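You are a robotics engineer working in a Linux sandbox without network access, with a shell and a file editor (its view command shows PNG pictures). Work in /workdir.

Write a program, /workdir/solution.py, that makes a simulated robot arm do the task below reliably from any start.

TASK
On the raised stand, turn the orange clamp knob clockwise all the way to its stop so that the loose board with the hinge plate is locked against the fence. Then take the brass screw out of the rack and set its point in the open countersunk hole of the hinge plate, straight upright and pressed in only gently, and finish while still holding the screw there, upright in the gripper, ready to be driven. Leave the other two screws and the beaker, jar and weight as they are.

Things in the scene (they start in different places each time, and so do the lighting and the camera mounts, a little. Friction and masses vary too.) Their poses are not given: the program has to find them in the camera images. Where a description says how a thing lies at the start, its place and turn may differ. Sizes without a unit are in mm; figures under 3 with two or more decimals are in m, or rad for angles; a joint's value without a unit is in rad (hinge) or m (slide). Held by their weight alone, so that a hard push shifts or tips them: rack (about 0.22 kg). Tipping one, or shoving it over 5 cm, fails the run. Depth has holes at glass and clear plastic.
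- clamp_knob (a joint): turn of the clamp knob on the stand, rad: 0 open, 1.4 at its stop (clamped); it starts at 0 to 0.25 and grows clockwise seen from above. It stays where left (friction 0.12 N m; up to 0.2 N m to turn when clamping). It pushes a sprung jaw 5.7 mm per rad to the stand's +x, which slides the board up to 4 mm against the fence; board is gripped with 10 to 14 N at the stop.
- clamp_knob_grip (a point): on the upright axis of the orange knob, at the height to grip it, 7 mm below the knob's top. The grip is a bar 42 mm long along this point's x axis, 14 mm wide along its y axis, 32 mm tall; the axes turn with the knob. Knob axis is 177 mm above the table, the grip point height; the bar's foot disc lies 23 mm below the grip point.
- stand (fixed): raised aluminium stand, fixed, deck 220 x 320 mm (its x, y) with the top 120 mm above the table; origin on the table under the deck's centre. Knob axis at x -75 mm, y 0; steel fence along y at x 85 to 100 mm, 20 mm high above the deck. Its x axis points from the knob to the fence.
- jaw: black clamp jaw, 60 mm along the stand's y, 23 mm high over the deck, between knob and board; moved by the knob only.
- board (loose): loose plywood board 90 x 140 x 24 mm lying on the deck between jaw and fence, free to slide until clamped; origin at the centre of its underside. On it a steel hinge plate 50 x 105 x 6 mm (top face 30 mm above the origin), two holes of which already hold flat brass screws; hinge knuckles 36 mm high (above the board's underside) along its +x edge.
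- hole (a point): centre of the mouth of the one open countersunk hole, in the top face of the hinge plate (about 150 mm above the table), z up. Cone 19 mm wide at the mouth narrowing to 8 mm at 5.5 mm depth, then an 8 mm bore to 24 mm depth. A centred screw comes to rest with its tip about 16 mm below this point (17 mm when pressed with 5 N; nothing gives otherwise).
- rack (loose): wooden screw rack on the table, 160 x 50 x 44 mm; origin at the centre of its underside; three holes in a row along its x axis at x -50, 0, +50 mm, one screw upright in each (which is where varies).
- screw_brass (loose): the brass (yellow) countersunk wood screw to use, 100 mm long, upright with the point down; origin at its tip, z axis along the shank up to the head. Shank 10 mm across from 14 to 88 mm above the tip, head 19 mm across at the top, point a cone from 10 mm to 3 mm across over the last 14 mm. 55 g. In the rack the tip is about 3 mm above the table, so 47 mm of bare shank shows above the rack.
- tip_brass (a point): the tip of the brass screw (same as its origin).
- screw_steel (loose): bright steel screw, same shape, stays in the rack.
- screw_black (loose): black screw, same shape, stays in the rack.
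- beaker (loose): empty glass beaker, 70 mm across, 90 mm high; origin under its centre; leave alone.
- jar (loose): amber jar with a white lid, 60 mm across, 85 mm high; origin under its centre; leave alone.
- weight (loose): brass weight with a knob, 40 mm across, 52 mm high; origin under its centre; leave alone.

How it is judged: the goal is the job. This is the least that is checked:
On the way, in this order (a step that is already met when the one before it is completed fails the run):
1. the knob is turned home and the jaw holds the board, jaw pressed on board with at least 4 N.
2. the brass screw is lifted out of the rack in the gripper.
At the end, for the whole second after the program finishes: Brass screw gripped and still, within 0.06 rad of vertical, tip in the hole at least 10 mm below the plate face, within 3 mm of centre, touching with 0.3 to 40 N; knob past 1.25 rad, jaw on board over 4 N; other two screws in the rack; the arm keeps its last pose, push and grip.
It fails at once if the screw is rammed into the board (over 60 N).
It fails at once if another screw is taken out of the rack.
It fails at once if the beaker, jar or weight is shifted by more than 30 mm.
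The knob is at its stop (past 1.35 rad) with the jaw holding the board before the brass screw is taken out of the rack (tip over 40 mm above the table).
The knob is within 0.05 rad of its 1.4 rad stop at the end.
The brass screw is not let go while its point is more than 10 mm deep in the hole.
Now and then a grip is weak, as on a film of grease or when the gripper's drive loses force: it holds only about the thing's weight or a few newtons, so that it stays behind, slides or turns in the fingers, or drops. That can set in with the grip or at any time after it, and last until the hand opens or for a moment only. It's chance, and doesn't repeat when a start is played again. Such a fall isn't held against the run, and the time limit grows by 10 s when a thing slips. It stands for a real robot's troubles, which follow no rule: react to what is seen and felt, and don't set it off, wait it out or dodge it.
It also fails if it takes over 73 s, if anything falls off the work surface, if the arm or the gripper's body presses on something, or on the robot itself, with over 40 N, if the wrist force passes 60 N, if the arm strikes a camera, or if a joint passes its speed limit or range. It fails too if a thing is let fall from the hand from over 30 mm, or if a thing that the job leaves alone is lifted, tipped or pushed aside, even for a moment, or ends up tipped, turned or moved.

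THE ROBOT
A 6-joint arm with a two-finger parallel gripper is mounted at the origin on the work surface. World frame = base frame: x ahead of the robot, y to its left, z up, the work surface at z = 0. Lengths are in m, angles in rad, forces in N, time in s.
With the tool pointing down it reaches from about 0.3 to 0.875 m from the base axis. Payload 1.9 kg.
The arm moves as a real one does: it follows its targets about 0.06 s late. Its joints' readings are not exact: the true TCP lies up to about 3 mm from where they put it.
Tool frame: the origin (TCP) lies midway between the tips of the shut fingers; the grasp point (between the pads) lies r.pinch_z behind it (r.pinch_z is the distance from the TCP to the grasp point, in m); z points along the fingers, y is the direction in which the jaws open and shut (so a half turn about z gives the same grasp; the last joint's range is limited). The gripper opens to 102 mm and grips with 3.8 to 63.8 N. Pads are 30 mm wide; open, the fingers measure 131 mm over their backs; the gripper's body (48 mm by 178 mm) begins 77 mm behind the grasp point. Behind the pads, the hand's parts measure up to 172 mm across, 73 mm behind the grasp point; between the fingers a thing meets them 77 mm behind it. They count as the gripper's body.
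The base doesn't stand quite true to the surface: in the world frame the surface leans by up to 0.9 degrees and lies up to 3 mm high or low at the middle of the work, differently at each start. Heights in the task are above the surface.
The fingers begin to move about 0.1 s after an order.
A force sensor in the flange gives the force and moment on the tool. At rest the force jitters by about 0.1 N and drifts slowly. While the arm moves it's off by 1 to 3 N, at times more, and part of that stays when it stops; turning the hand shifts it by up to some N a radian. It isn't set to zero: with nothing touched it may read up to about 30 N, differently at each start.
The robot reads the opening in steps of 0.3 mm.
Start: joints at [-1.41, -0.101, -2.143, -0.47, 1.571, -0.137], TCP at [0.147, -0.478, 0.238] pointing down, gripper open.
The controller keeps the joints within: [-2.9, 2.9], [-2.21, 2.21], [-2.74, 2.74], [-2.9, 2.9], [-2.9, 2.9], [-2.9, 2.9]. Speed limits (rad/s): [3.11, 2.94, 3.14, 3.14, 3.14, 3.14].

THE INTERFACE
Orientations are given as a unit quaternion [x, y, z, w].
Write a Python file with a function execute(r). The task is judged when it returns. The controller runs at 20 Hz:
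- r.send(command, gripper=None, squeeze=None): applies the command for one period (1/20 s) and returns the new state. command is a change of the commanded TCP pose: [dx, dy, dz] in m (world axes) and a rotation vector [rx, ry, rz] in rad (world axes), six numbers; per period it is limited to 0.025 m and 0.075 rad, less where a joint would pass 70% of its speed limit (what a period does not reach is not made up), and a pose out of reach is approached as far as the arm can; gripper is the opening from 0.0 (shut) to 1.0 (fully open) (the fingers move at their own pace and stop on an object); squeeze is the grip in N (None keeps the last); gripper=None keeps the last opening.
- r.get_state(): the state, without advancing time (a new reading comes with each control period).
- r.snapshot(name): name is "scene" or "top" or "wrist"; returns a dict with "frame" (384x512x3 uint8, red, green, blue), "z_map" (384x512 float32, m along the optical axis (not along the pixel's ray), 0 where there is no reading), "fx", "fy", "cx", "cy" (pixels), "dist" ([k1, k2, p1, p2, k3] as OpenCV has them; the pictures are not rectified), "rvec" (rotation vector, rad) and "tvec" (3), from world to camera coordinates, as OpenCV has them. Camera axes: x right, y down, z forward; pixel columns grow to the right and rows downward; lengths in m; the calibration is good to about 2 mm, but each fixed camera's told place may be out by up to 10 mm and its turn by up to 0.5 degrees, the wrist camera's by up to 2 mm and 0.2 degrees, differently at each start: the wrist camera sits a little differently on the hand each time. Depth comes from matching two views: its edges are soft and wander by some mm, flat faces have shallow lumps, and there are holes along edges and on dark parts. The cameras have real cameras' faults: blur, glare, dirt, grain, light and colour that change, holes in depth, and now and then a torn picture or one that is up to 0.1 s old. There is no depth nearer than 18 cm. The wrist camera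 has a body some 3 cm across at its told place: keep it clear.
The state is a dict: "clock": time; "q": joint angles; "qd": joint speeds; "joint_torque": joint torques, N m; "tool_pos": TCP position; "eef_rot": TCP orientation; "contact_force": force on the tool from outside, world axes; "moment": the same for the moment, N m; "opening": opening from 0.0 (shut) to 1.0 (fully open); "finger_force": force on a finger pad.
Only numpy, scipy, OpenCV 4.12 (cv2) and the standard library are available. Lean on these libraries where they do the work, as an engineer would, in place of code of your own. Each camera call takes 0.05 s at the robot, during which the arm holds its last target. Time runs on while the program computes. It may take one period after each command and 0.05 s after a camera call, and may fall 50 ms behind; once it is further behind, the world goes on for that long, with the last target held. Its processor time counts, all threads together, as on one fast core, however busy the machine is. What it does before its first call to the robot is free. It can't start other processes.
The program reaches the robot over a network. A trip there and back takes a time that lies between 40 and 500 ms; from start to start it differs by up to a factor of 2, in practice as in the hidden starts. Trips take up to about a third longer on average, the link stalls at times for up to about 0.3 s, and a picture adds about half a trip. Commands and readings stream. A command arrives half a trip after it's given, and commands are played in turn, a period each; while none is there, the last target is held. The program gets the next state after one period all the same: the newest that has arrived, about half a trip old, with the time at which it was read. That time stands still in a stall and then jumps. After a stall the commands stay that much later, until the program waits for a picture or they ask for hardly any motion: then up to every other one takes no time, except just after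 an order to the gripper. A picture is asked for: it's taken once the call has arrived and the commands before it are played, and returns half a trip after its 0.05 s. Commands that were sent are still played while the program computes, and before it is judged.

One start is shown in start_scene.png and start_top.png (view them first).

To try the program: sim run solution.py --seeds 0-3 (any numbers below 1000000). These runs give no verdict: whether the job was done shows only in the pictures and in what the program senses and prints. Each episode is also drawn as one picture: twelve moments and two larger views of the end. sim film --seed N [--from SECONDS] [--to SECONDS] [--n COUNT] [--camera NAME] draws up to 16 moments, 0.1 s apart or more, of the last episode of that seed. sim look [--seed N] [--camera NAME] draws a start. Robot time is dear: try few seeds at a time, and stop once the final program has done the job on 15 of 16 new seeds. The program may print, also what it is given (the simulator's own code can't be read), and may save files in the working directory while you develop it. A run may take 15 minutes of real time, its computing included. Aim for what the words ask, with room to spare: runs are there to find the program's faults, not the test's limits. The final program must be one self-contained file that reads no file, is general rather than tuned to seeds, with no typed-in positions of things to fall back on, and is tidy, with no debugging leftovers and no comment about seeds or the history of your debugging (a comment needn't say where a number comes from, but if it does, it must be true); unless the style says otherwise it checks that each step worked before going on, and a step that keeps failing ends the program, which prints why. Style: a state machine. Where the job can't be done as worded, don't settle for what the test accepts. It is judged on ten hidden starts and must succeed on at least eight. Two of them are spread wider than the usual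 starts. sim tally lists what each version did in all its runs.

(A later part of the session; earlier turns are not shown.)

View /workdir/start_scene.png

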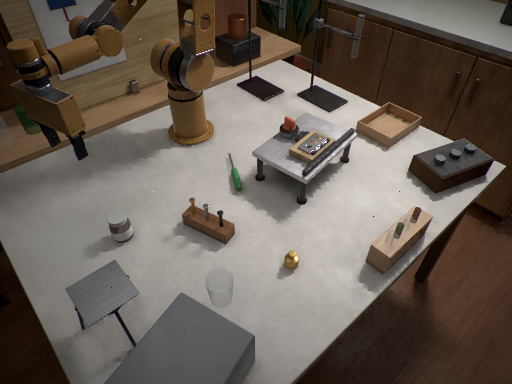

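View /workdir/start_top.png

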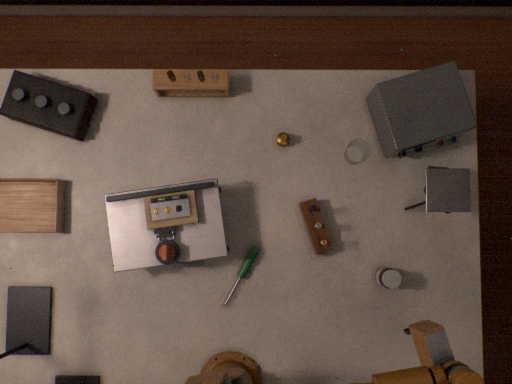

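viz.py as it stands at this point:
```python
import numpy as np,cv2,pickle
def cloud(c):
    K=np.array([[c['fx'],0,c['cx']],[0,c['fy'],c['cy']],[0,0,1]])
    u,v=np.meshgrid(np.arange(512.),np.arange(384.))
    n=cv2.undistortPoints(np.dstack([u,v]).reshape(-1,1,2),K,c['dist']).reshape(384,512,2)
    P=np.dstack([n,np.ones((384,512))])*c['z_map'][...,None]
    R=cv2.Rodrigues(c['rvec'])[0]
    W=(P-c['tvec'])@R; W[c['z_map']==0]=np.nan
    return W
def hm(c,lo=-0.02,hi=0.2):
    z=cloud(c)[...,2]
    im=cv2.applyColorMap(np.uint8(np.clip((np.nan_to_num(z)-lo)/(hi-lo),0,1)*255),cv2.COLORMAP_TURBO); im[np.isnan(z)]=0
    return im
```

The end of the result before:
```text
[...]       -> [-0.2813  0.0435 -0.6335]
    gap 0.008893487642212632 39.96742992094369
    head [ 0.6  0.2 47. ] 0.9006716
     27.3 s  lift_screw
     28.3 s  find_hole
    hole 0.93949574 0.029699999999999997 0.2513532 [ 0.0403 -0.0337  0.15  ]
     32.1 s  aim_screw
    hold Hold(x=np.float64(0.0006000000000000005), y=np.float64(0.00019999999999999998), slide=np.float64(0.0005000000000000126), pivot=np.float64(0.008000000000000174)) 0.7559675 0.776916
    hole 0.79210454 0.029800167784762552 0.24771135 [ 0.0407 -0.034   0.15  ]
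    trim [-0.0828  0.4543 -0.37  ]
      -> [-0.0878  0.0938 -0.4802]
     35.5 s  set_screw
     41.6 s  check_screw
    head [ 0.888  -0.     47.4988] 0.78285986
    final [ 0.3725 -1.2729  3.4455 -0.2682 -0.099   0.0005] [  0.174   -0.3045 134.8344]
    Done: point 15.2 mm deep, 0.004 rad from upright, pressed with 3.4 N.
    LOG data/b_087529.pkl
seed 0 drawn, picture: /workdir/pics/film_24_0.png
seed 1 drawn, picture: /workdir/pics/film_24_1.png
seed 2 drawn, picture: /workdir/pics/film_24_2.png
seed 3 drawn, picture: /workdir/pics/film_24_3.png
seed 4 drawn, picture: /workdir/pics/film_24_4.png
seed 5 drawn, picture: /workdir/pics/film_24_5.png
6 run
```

```bash
cd /workdir; python3 -c "
from viz import *
np.set_printoptions(precision=3,suppress=True,linewidth=200)
log,p=pickle.load(open('data/b_087529.pkl','rb'))
for a,b,st in((9.0,14,2),(35.5,41.6,3)):
  L=[s for s in log if a<s['clock']<b]
  for s in L[::st]: print(s['clock'],s['cmd']*1e3,round(s['q'][5],3),s['tool_pos']*1e3,s['contact_force']-L[0]['contact_force'],s['moment']-L[0]['moment'],round(s['opening']*102,1),round(s['finger_force'],1),round(s['joint_torque'][5],2))
rows=[]
for f in ['094009','067481','107101','089940','082804','087529']:
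    log,p=pickle.load(open('data/b_'+f+'.pkl','rb')); p=[c for c in p if c['state']['opening']<.12]
    def z(c):
        im=cv2.resize(c['frame'][195:300,200:275,::-1],None,fx=4.2,fy=4.2,interpolation=cv2.INTER_CUBIC); return np.uint8(255*(im/im.max())**0.6)
    rows.append(np.vstack([z(p[i]) for i in (0,2,-1)]))
cv2.imwrite('m.png',np.hstack(rows))"
```

View /workdir/m.png

```text
9.0083 [-0.003  0.033 -0.047  0.     0.     0.   ] 0.271 [474.644 219.12  171.31 ] [0. 0. 0.] [0. 0. 0.] 39.9 0.0 0.14
9.1083 [0. 0. 0. 0. 0. 0.] 0.271 [474.708 219.376 171.346] [0.104 0.517 0.173] [ 0.016 -0.005 -0.014] 39.9 0.0 0.18
9.2083 [0. 0. 0. 0. 0. 0.] 0.271 [474.641 219.392 171.102] [0.247 0.305 0.287] [ 0.025 -0.015 -0.021] 39.9 0.0 0.13
9.3083 [0. 0. 0. 0. 0. 0.] 0.271 [474.598 219.381 170.913] [0.093 0.289 0.494] [ 0.025 -0.009 -0.015] 39.9 0.0 0.13
9.4083 [0. 0. 0. 0. 0. 0.] 0.271 [474.571 219.367 170.78 ] [0.191 0.089 0.312] [ 0.027 -0.006 -0.014] 39.6 0.0 0.16
9.5083 [0. 0. 0. 0. 0. 0.] 0.271 [474.565 219.368 170.726] [0.157 0.018 0.434] [ 0.027 -0.007 -0.013] 19.3 0.0 0.15
9.6083 [0. 0. 0. 0. 0. 0.] 0.271 [474.696 218.781 170.68 ] [-7.255 -6.719  6.997] [-1.368  1.649  0.055] 14.0 20.0 0.12
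9.7083 [0. 0. 0. 0. 0. 0.] 0.271 [474.7   218.774 170.689] [-7.141 -6.69   6.641] [-1.369  1.636  0.06 ] 14.0 20.0 0.14
9.8083 [0. 0. 0. 0. 0. 0.] 0.271 [474.707 218.78  170.697] [-7.304 -6.623  6.893] [-1.371  1.637  0.06 ] 14.0 20.0 0.15
9.9083 [-0.074 -0.071  0.065  0.027  0.101 -4.999] 0.271 [474.702 218.776 170.688] [-6.951 -6.746  6.665] [-1.367  1.639  0.059] 14.0 20.0 0.1
10.0083 [ -0.074  -0.069   0.062   0.081   0.302 -14.997] 0.278 [474.706 218.779 170.699] [-7.111 -6.989  6.683] [-1.404  1.626  0.118] 14.0 20.0 0.39
10.1083 [ -0.07   -0.076   0.061   0.135   0.504 -24.995] 0.303 [474.672 218.751 170.705] [-4.008 -6.227  4.237] [-1.3    1.024  0.098] 14.0 20.0 0.39
10.2083 [ -0.015  -0.047   0.009   0.19    0.706 -34.992] 0.349 [474.604 218.704 170.739] [ 1.338 -4.603 -1.356] [-0.916 -0.283  0.064] 14.0 20.0 0.44
10.3083 [  0.014  -0.042  -0.025   0.19    0.706 -34.992] 0.413 [474.598 218.666 170.747] [ 2.027 -3.947 -2.018] [-0.897 -0.463  0.027] 14.0 20.0 0.37
10.4 [  0.006  -0.027  -0.013   0.19    0.706 -34.992] 0.477 [474.6   218.638 170.739] [ 0.705 -4.413 -1.494] [-0.949 -0.257 -0.007] 14.0 20.0 0.33
10.5083 [  0.     -0.025  -0.011   0.19    0.706 -34.992] 0.552 [474.6   218.605 170.738] [-0.042 -4.135 -0.727] [-1.001 -0.061 -0.07 ] 14.0 20.0 0.34
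10.6083 [ -0.004  -0.037  -0.      0.19    0.706 -34.992] 0.622 [474.602 218.569 170.731] [-0.633 -4.46   0.023] [-1.1    0.149 -0.089] 14.0 20.0 0.32
10.7083 [ -0.01   -0.037   0.001   0.19    0.706 -34.992] 0.692 [474.595 218.535 170.712] [-1.403 -4.723  1.587] [-1.169  0.346 -0.146] 14.0 20.0 0.34
10.8 [ -0.003  -0.028   0.002   0.19    0.706 -34.992] 0.756 [474.574 218.494 170.728] [ 0.207 -4.237  0.305] [-1.073  0.143 -0.18 ] 14.0 20.0 0.35
10.9083 [ -0.002  -0.025  -0.004   0.19    0.706 -34.992] 0.832 [474.557 218.443 170.721] [-1.356 -3.958  0.324] [-0.983  0.24  -0.223] 14.0 20.0 0.36
11.0083 [ -0.005  -0.02    0.003   0.19    0.706 -34.992] 0.902 [474.538 218.417 170.718] [-0.725 -3.698  0.72 ] [-1.001  0.273 -0.282] 14.0 20.0 0.32
11.1083 [  0.     -0.02    0.002   0.19    0.706 -34.992] 0.972 [474.52  218.383 170.73 ] [ 0.035 -2.915  0.233] [-0.962  0.218 -0.324] 14.0 20.0 0.4
11.2083 [ -0.     -0.017   0.      0.19    0.706 -34.992] 1.042 [474.492 218.356 170.723] [-0.137 -3.715  0.275] [-0.996  0.27  -0.371] 14.0 20.0 0.37
11.3 [ -0.007  -0.015   0.002   0.19    0.706 -34.992] 1.106 [474.476 218.327 170.722] [-1.047 -2.48   0.619] [-1.003  0.357 -0.404] 14.0 20.0 0.38
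11.4083 [ -0.003  -0.015   0.001   0.19    0.706 -34.992] 1.182 [474.444 218.298 170.721] [-0.779 -2.954  1.371] [-0.996  0.392 -0.452] 14.0 20.0 0.38
11.5083 [ -0.01   -0.024   0.009   0.19    0.706 -34.992] 1.252 [474.418 218.275 170.716] [-1.065 -3.194  1.236] [-1.033  0.455 -0.472] 14.0 20.0 0.36
11.6083 [ -0.006  -0.016   0.006   0.19    0.706 -34.992] 1.321 [474.385 218.244 170.714] [ 0.077 -2.153  1.634] [-0.946  0.401 -0.51 ] 14.0 20.0 0.34
11.7 [ -0.005  -0.013   0.007   0.19    0.706 -34.992] 1.386 [474.357 218.222 170.712] [-0.59  -2.504  2.037] [-0.931  0.434 -0.521] 14.0 20.0 0.39
11.8083 [ -0.012  -0.021   0.005   0.142   0.529 -26.206] 1.46 [474.314 218.199 170.699] [-1.417 -3.111  1.389] [-0.964  0.501 -0.544] 14.0 20.0 0.32
11.9083 [ -0.007  -0.021   0.008   0.103   0.382 -18.934] 1.516 [474.288 218.182 170.713] [-0.069 -2.974  1.147] [-0.885  0.418 -0.581] 14.0 20.0 0.36
12.0083 [ -0.001  -0.004   0.001   0.074   0.276 -13.68 ] 1.557 [474.256 218.172 170.706] [ 0.314 -1.712  1.084] [-0.778  0.356 -0.598] 14.0 20.0 0.32
12.1 [ 0.     0.     0.     0.054  0.199 -9.883] 1.585 [474.247 218.17  170.718] [ 0.743 -1.268  1.005] [-0.73   0.299 -0.605] 14.0 20.0 0.31
12.2083 [ 0.008 -0.006 -0.004  0.039  0.144 -7.141] 1.609 [474.194 218.136 170.732] [ 4.246 -0.605 -2.373] [-0.516 -0.483 -0.62 ] 14.0 20.0 0.34
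12.3083 [ 0.04   0.    -0.033  0.038  0.141 -6.998] 1.625 [474.166 218.117 170.751] [ 5.41   0.694 -4.822] [-0.323 -0.847 -0.614] 14.0 20.0 0.36
12.4 [ 0.046  0.006 -0.046  0.038  0.141 -6.998] 1.638 [474.171 218.102 170.748] [ 5.529  0.624 -4.143] [-0.28  -0.811 -0.627] 14.0 20.0 0.38
12.5083 [ 0.041  0.005 -0.039  0.038  0.141 -6.998] 1.653 [474.173 218.095 170.746] [ 4.452  0.816 -3.927] [-0.274 -0.634 -0.623] 14.0 20.0 0.34
12.6 [ 0.028  0.005 -0.032  0.038  0.141 -6.998] 1.666 [474.179 218.09  170.743] [ 3.862  0.667 -2.962] [-0.326 -0.502 -0.455] 14.0 20.0 0.44
12.7 [ 0.019 -0.002 -0.015  0.038  0.141 -6.998] 1.679 [474.178 218.102 170.755] [ 2.97   0.525 -2.1  ] [-0.359 -0.26  -0.098] 14.2 20.3 0.92
12.8083 [ 0.013  0.003 -0.009  0.038  0.141 -6.998] 1.694 [474.158 218.177 170.763] [ 2.466  1.039 -1.117] [-0.23  -0.172 -0.024] 14.5 20.6 0.96
12.9083 [ 0.008  0.004 -0.005  0.038  0.141 -6.998] 1.709 [474.14  218.25  170.768] [ 2.684  1.622 -1.68 ] [-0.112 -0.138 -0.002] 14.7 20.9 0.99
13.0 [ 0.01   0.007 -0.008  0.038  0.141 -6.998] 1.721 [474.145 218.303 170.773] [ 1.53   1.525 -1.345] [-0.067  0.05   0.055] 15.0 21.4 1.06
13.1083 [ 0.     0.     0.     0.038  0.141 -6.998] 1.737 [474.23  218.251 170.727] [-1.137 -1.002  1.022] [-0.647  0.654  0.051] 15.5 21.5 1.11
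13.2083 [-0.012 -0.006  0.008  0.038  0.141 -6.998] 1.751 [474.286 218.179 170.706] [-2.664 -1.409  2.439] [-0.665  1.007  0.071] 15.8 22.0 1.1
13.3083 [0. 0. 0. 0. 0. 0.] 1.765 [474.293 218.106 170.689] [-2.273 -2.297  2.892] [-0.782  0.966  0.074] 16.3 22.3 1.15
13.4 [0. 0. 0. 0. 0. 0.] 1.771 [474.311 218.062 170.692] [-2.424 -1.697  3.293] [-0.705  1.008  0.1  ] 16.3 22.5 1.13
13.5083 [0. 0. 0. 0. 0. 0.] 1.774 [474.508 218.333 170.911] [ 2.315  2.318 -0.443] [ 0.151  0.012 -0.858] 37.1 0.0 -0.2
13.6083 [0. 0. 0. 0. 0. 0.] 1.773 [474.548 218.349 170.907] [ 2.373  2.521 -0.55 ] [ 0.145  0.01  -0.86 ] 56.7 0.0 -0.16
13.7 [-0.009 -0.034  1.675  0.     0.     0.   ] 1.773 [474.554 218.309 170.873] [ 2.345  2.521 -0.784] [ 0.145  0.018 -0.855] 59.5 0.0 -0.17
13.8083 [-0.028 -0.106  5.239  0.     0.     0.   ] 1.772 [473.956 218.04  171.488] [ 2.702  2.392 -1.599] [ 0.155 -0.007 -0.858] 60.0 0.0 -0.19
13.9083 [-0.034 -0.125  6.196  0.     0.     0.   ] 1.772 [473.36  217.64  179.026] [ 2.44   2.736 -1.348] [ 0.159  0.016 -0.848] 60.0 0.0 -0.17
35.5417 [0. 0. 0. 0. 0. 0.] 0.164 [589.943 187.721 211.469] [0. 0. 0.] [0. 0. 0.] 8.9 40.0 0.2
35.6917 [0. 0. 0. 0. 0. 0.] 0.164 [589.95  187.72  211.473] [-0.274  0.036 -0.036] [-0.003 -0.001  0.003] 8.9 40.0 0.2
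35.8417 [ 0.003  0.01  -0.5    0.     0.     0.   ] 0.164 [589.992 187.74  211.43 ] [-0.008 -0.195  0.237] [ 0.001 -0.002 -0.006] 8.9 40.0 0.16
35.9917 [ 0.003  0.01  -0.5    0.     0.     0.   ] 0.164 [589.926 187.72  209.887] [-0.077 -0.076 -0.164] [ 0.007 -0.007 -0.007] 8.9 40.0 0.18
36.1417 [ 0.003  0.01  -0.5    0.     0.     0.   ] 0.164 [589.859 187.711 207.938] [ 0.256  0.411 -0.191] [ 0.016 -0.017 -0.013] 8.9 40.0 0.17
36.2917 [ 0.003  0.01  -0.5    0.     0.     0.   ] 0.164 [589.902 187.714 206.422] [ 0.164  0.329 -0.031] [ 0.027 -0.027 -0.023] 8.9 40.0 0.17
36.4417 [ 0.003  0.01  -0.5    0.     0.     0.   ] 0.164 [589.923 187.727 204.936] [0.159 0.117 0.274] [ 0.006 -0.012 -0.   ] 8.9 40.0 0.12
36.5917 [ 0.003  0.01  -0.5    0.     0.     0.   ] 0.164 [589.906 187.815 203.417] [ 0.091 -0.441  0.259] [-0.026 -0.026 -0.006] 8.9 40.0 0.18
36.7417 [ 0.003  0.01  -0.5    0.     0.     0.   ] 0.164 [589.901 187.904 201.918] [-0.248 -0.288  0.004] [-0.011 -0.014 -0.001] 8.9 40.0 0.16
36.8833 [ 0.003  0.01  -0.5    0.     0.     0.   ] 0.164 [589.917 187.907 200.499] [-0.474 -0.328 -0.161] [-0.023  0.001  0.016] 8.9 40.0 0.19
37.0417 [ 0.003  0.01  -0.5    0.     0.     0.   ] 0.164 [589.936 187.887 198.914] [-0.366 -0.621 -0.078] [-0.034  0.002  0.016] 8.9 40.0 0.14
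37.1917 [ 0.001  0.003 -0.15   0.     0.     0.   ] 0.164 [589.951 187.883 197.418] [-0.216 -0.199 -0.032] [-0.022 -0.007  0.011] 8.9 40.0 0.13
37.1917 [0. 0. 0. 0. 0. 0.] 0.164 [589.951 187.883 197.418] [-0.216 -0.199 -0.032] [-0.022 -0.007  0.011] 8.9 40.0 0.13
37.4833 [ 0.001  0.003 -0.15   0.     0.     0.   ] 0.164 [589.877 187.867 196.365] [-0.374 -0.282 -0.041] [-0.021  0.018  0.011] 8.9 40.0 0.14
37.6333 [ 0.001  0.003 -0.15   0.     0.     0.   ] 0.164 [589.973 187.889 196.47 ] [-0.517 -0.406 -0.063] [-0.028  0.009  0.021] 8.9 40.0 0.17
37.7917 [ 0.001  0.003 -0.15   0.     0.     0.   ] 0.164 [590.074 187.919 196.421] [-0.358 -0.281 -0.217] [-0.021  0.002  0.009] 8.9 40.0 0.16
37.9333 [ 0.001  0.003 -0.15   0.     0.     0.   ] 0.164 [589.955 188.016 195.781] [-0.013 -0.149 -0.138] [-0.017 -0.003  0.007] 8.9 40.0 0.15
38.0917 [ 0.001  0.003 -0.15   0.     0.     0.   ] 0.164 [589.936 188.034 195.21 ] [-0.082  0.027 -0.165] [-0.004 -0.011 -0.006] 8.9 40.0 0.21
38.2417 [ 0.001  0.003 -0.15   0.     0.     0.   ] 0.165 [589.942 188.029 194.751] [-0.391 -0.202  0.255] [-0.011 -0.002  0.001] 8.9 40.0 0.14
38.3917 [ 0.001  0.003 -0.15   0.     0.     0.   ] 0.165 [589.961 188.034 194.313] [-0.104 -0.363 -0.204] [-0.03  -0.013  0.011] 8.9 40.0 0.16
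38.5333 [ 0.002  0.001 -0.15   0.     0.     0.   ] 0.165 [589.983 188.033 193.908] [-0.055 -0.525 -0.036] [-0.078 -0.042  0.001] 8.9 40.0 0.16
38.6917 [ 0.006 -0.009 -0.15   0.     0.     0.   ] 0.165 [590.003 188.03  193.456] [-0.186 -0.87   0.148] [-0.146 -0.057  0.013] 8.9 40.0 0.15
38.8417 [ 0.01  -0.021 -0.149  0.     0.     0.   ] 0.165 [590.033 188.023 193.04 ] [ 0.021 -1.396  0.256] [-0.26  -0.085  0.009] 8.9 40.0 0.11
38.9917 [ 0.012 -0.037 -0.135  0.     0.     0.   ] 0.165 [590.078 188.018 192.64 ] [ 0.026 -1.534  1.018] [-0.332 -0.068  0.003] 8.9 40.0 0.09
39.1417 [ 0.004 -0.05  -0.09   0.     0.     0.   ] 0.165 [590.163 188.023 192.324] [-0.277 -1.824  2.318] [-0.4    0.013 -0.001] 8.9 40.0 -0.01
39.2917 [-0.013 -0.061  0.     0.     0.     0.   ] 0.165 [590.252 188.039 192.09 ] [-0.473 -1.915  3.627] [-0.456  0.116  0.005] 8.9 40.0 -0.18
39.4333 [-0.02  -0.063  0.     0.     0.     0.   ] 0.164 [590.231 188.024 191.934] [-0.61  -2.022  5.087] [-0.405  0.119  0.006] 8.9 40.0 -0.13
39.5917 [-0.008 -0.014  0.066  0.     0.     0.   ] 0.164 [590.218 187.8   191.822] [-0.461 -0.445  5.984] [-0.09   0.08   0.009] 8.9 40.0 -0.17
39.7417 [-0.004 -0.003  0.077  0.     0.     0.   ] 0.163 [590.227 187.746 191.814] [-0.69  -0.362  5.703] [-0.027  0.095  0.016] 8.9 40.0 -0.15
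39.8917 [-0.004 -0.003  0.075  0.     0.     0.   ] 0.163 [590.233 187.751 191.819] [-0.689 -0.313  5.767] [-0.029  0.098  0.012] 8.9 40.0 -0.16
40.0417 [-0.003 -0.002  0.065  0.     0.     0.   ] 0.163 [590.213 187.742 191.829] [-0.702 -0.479  4.369] [-0.032  0.077  0.005] 8.9 40.0 -0.19
40.1917 [0.003 0.001 0.    0.    0.    0.   ] 0.163 [589.995 187.632 191.872] [0.693 0.509 2.618] [ 0.145 -0.198  0.002] 8.9 40.0 -0.13
40.3333 [ 0.037  0.036 -0.082  0.     0.     0.   ] 0.163 [589.868 187.525 191.886] [0.856 0.942 1.858] [ 0.288 -0.293  0.004] 8.9 40.0 -0.17
40.4917 [ 0.041  0.042 -0.083  0.     0.     0.   ] 0.163 [589.865 187.513 191.887] [0.877 0.92  1.891] [ 0.298 -0.294  0.012] 8.9 40.0 -0.09
40.6333 [ 0.04   0.043 -0.085  0.     0.     0.   ] 0.163 [589.867 187.512 191.888] [0.959 0.893 1.849] [ 0.296 -0.291  0.014] 8.9 40.0 -0.01
40.7917 [0.03  0.038 0.    0.    0.    0.   ] 0.163 [590.035 187.55  191.817] [-0.05   0.621  5.718] [ 0.246 -0.094  0.016] 8.9 40.0 0.1
40.9417 [-0.014  0.028  0.116  0.     0.     0.   ] 0.164 [590.283 187.562 191.764] [-0.897  0.585  6.503] [0.229 0.147 0.021] 8.9 40.0 0.18
41.0917 [-0.02   0.026  0.063  0.     0.     0.   ] 0.164 [590.305 187.565 191.79 ] [-1.227  0.554  5.567] [0.228 0.167 0.023] 8.9 40.0 0.19
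41.2417 [-0.022  0.035  0.     0.     0.     0.   ] 0.164 [590.313 187.539 191.807] [-1.002  0.742  4.912] [0.278 0.148 0.009] 8.9 40.0 0.17
41.3917 [-0.018  0.04   0.     0.     0.     0.   ] 0.164 [590.302 187.519 191.804] [-0.724  1.069  4.776] [0.314 0.133 0.009] 8.9 40.0 0.17
41.5417 [-0.013  0.033  0.     0.     0.     0.   ] 0.165 [590.254 187.615 191.811] [-0.536  0.389  4.318] [0.185 0.071 0.006] 8.9 40.0 0.14
```

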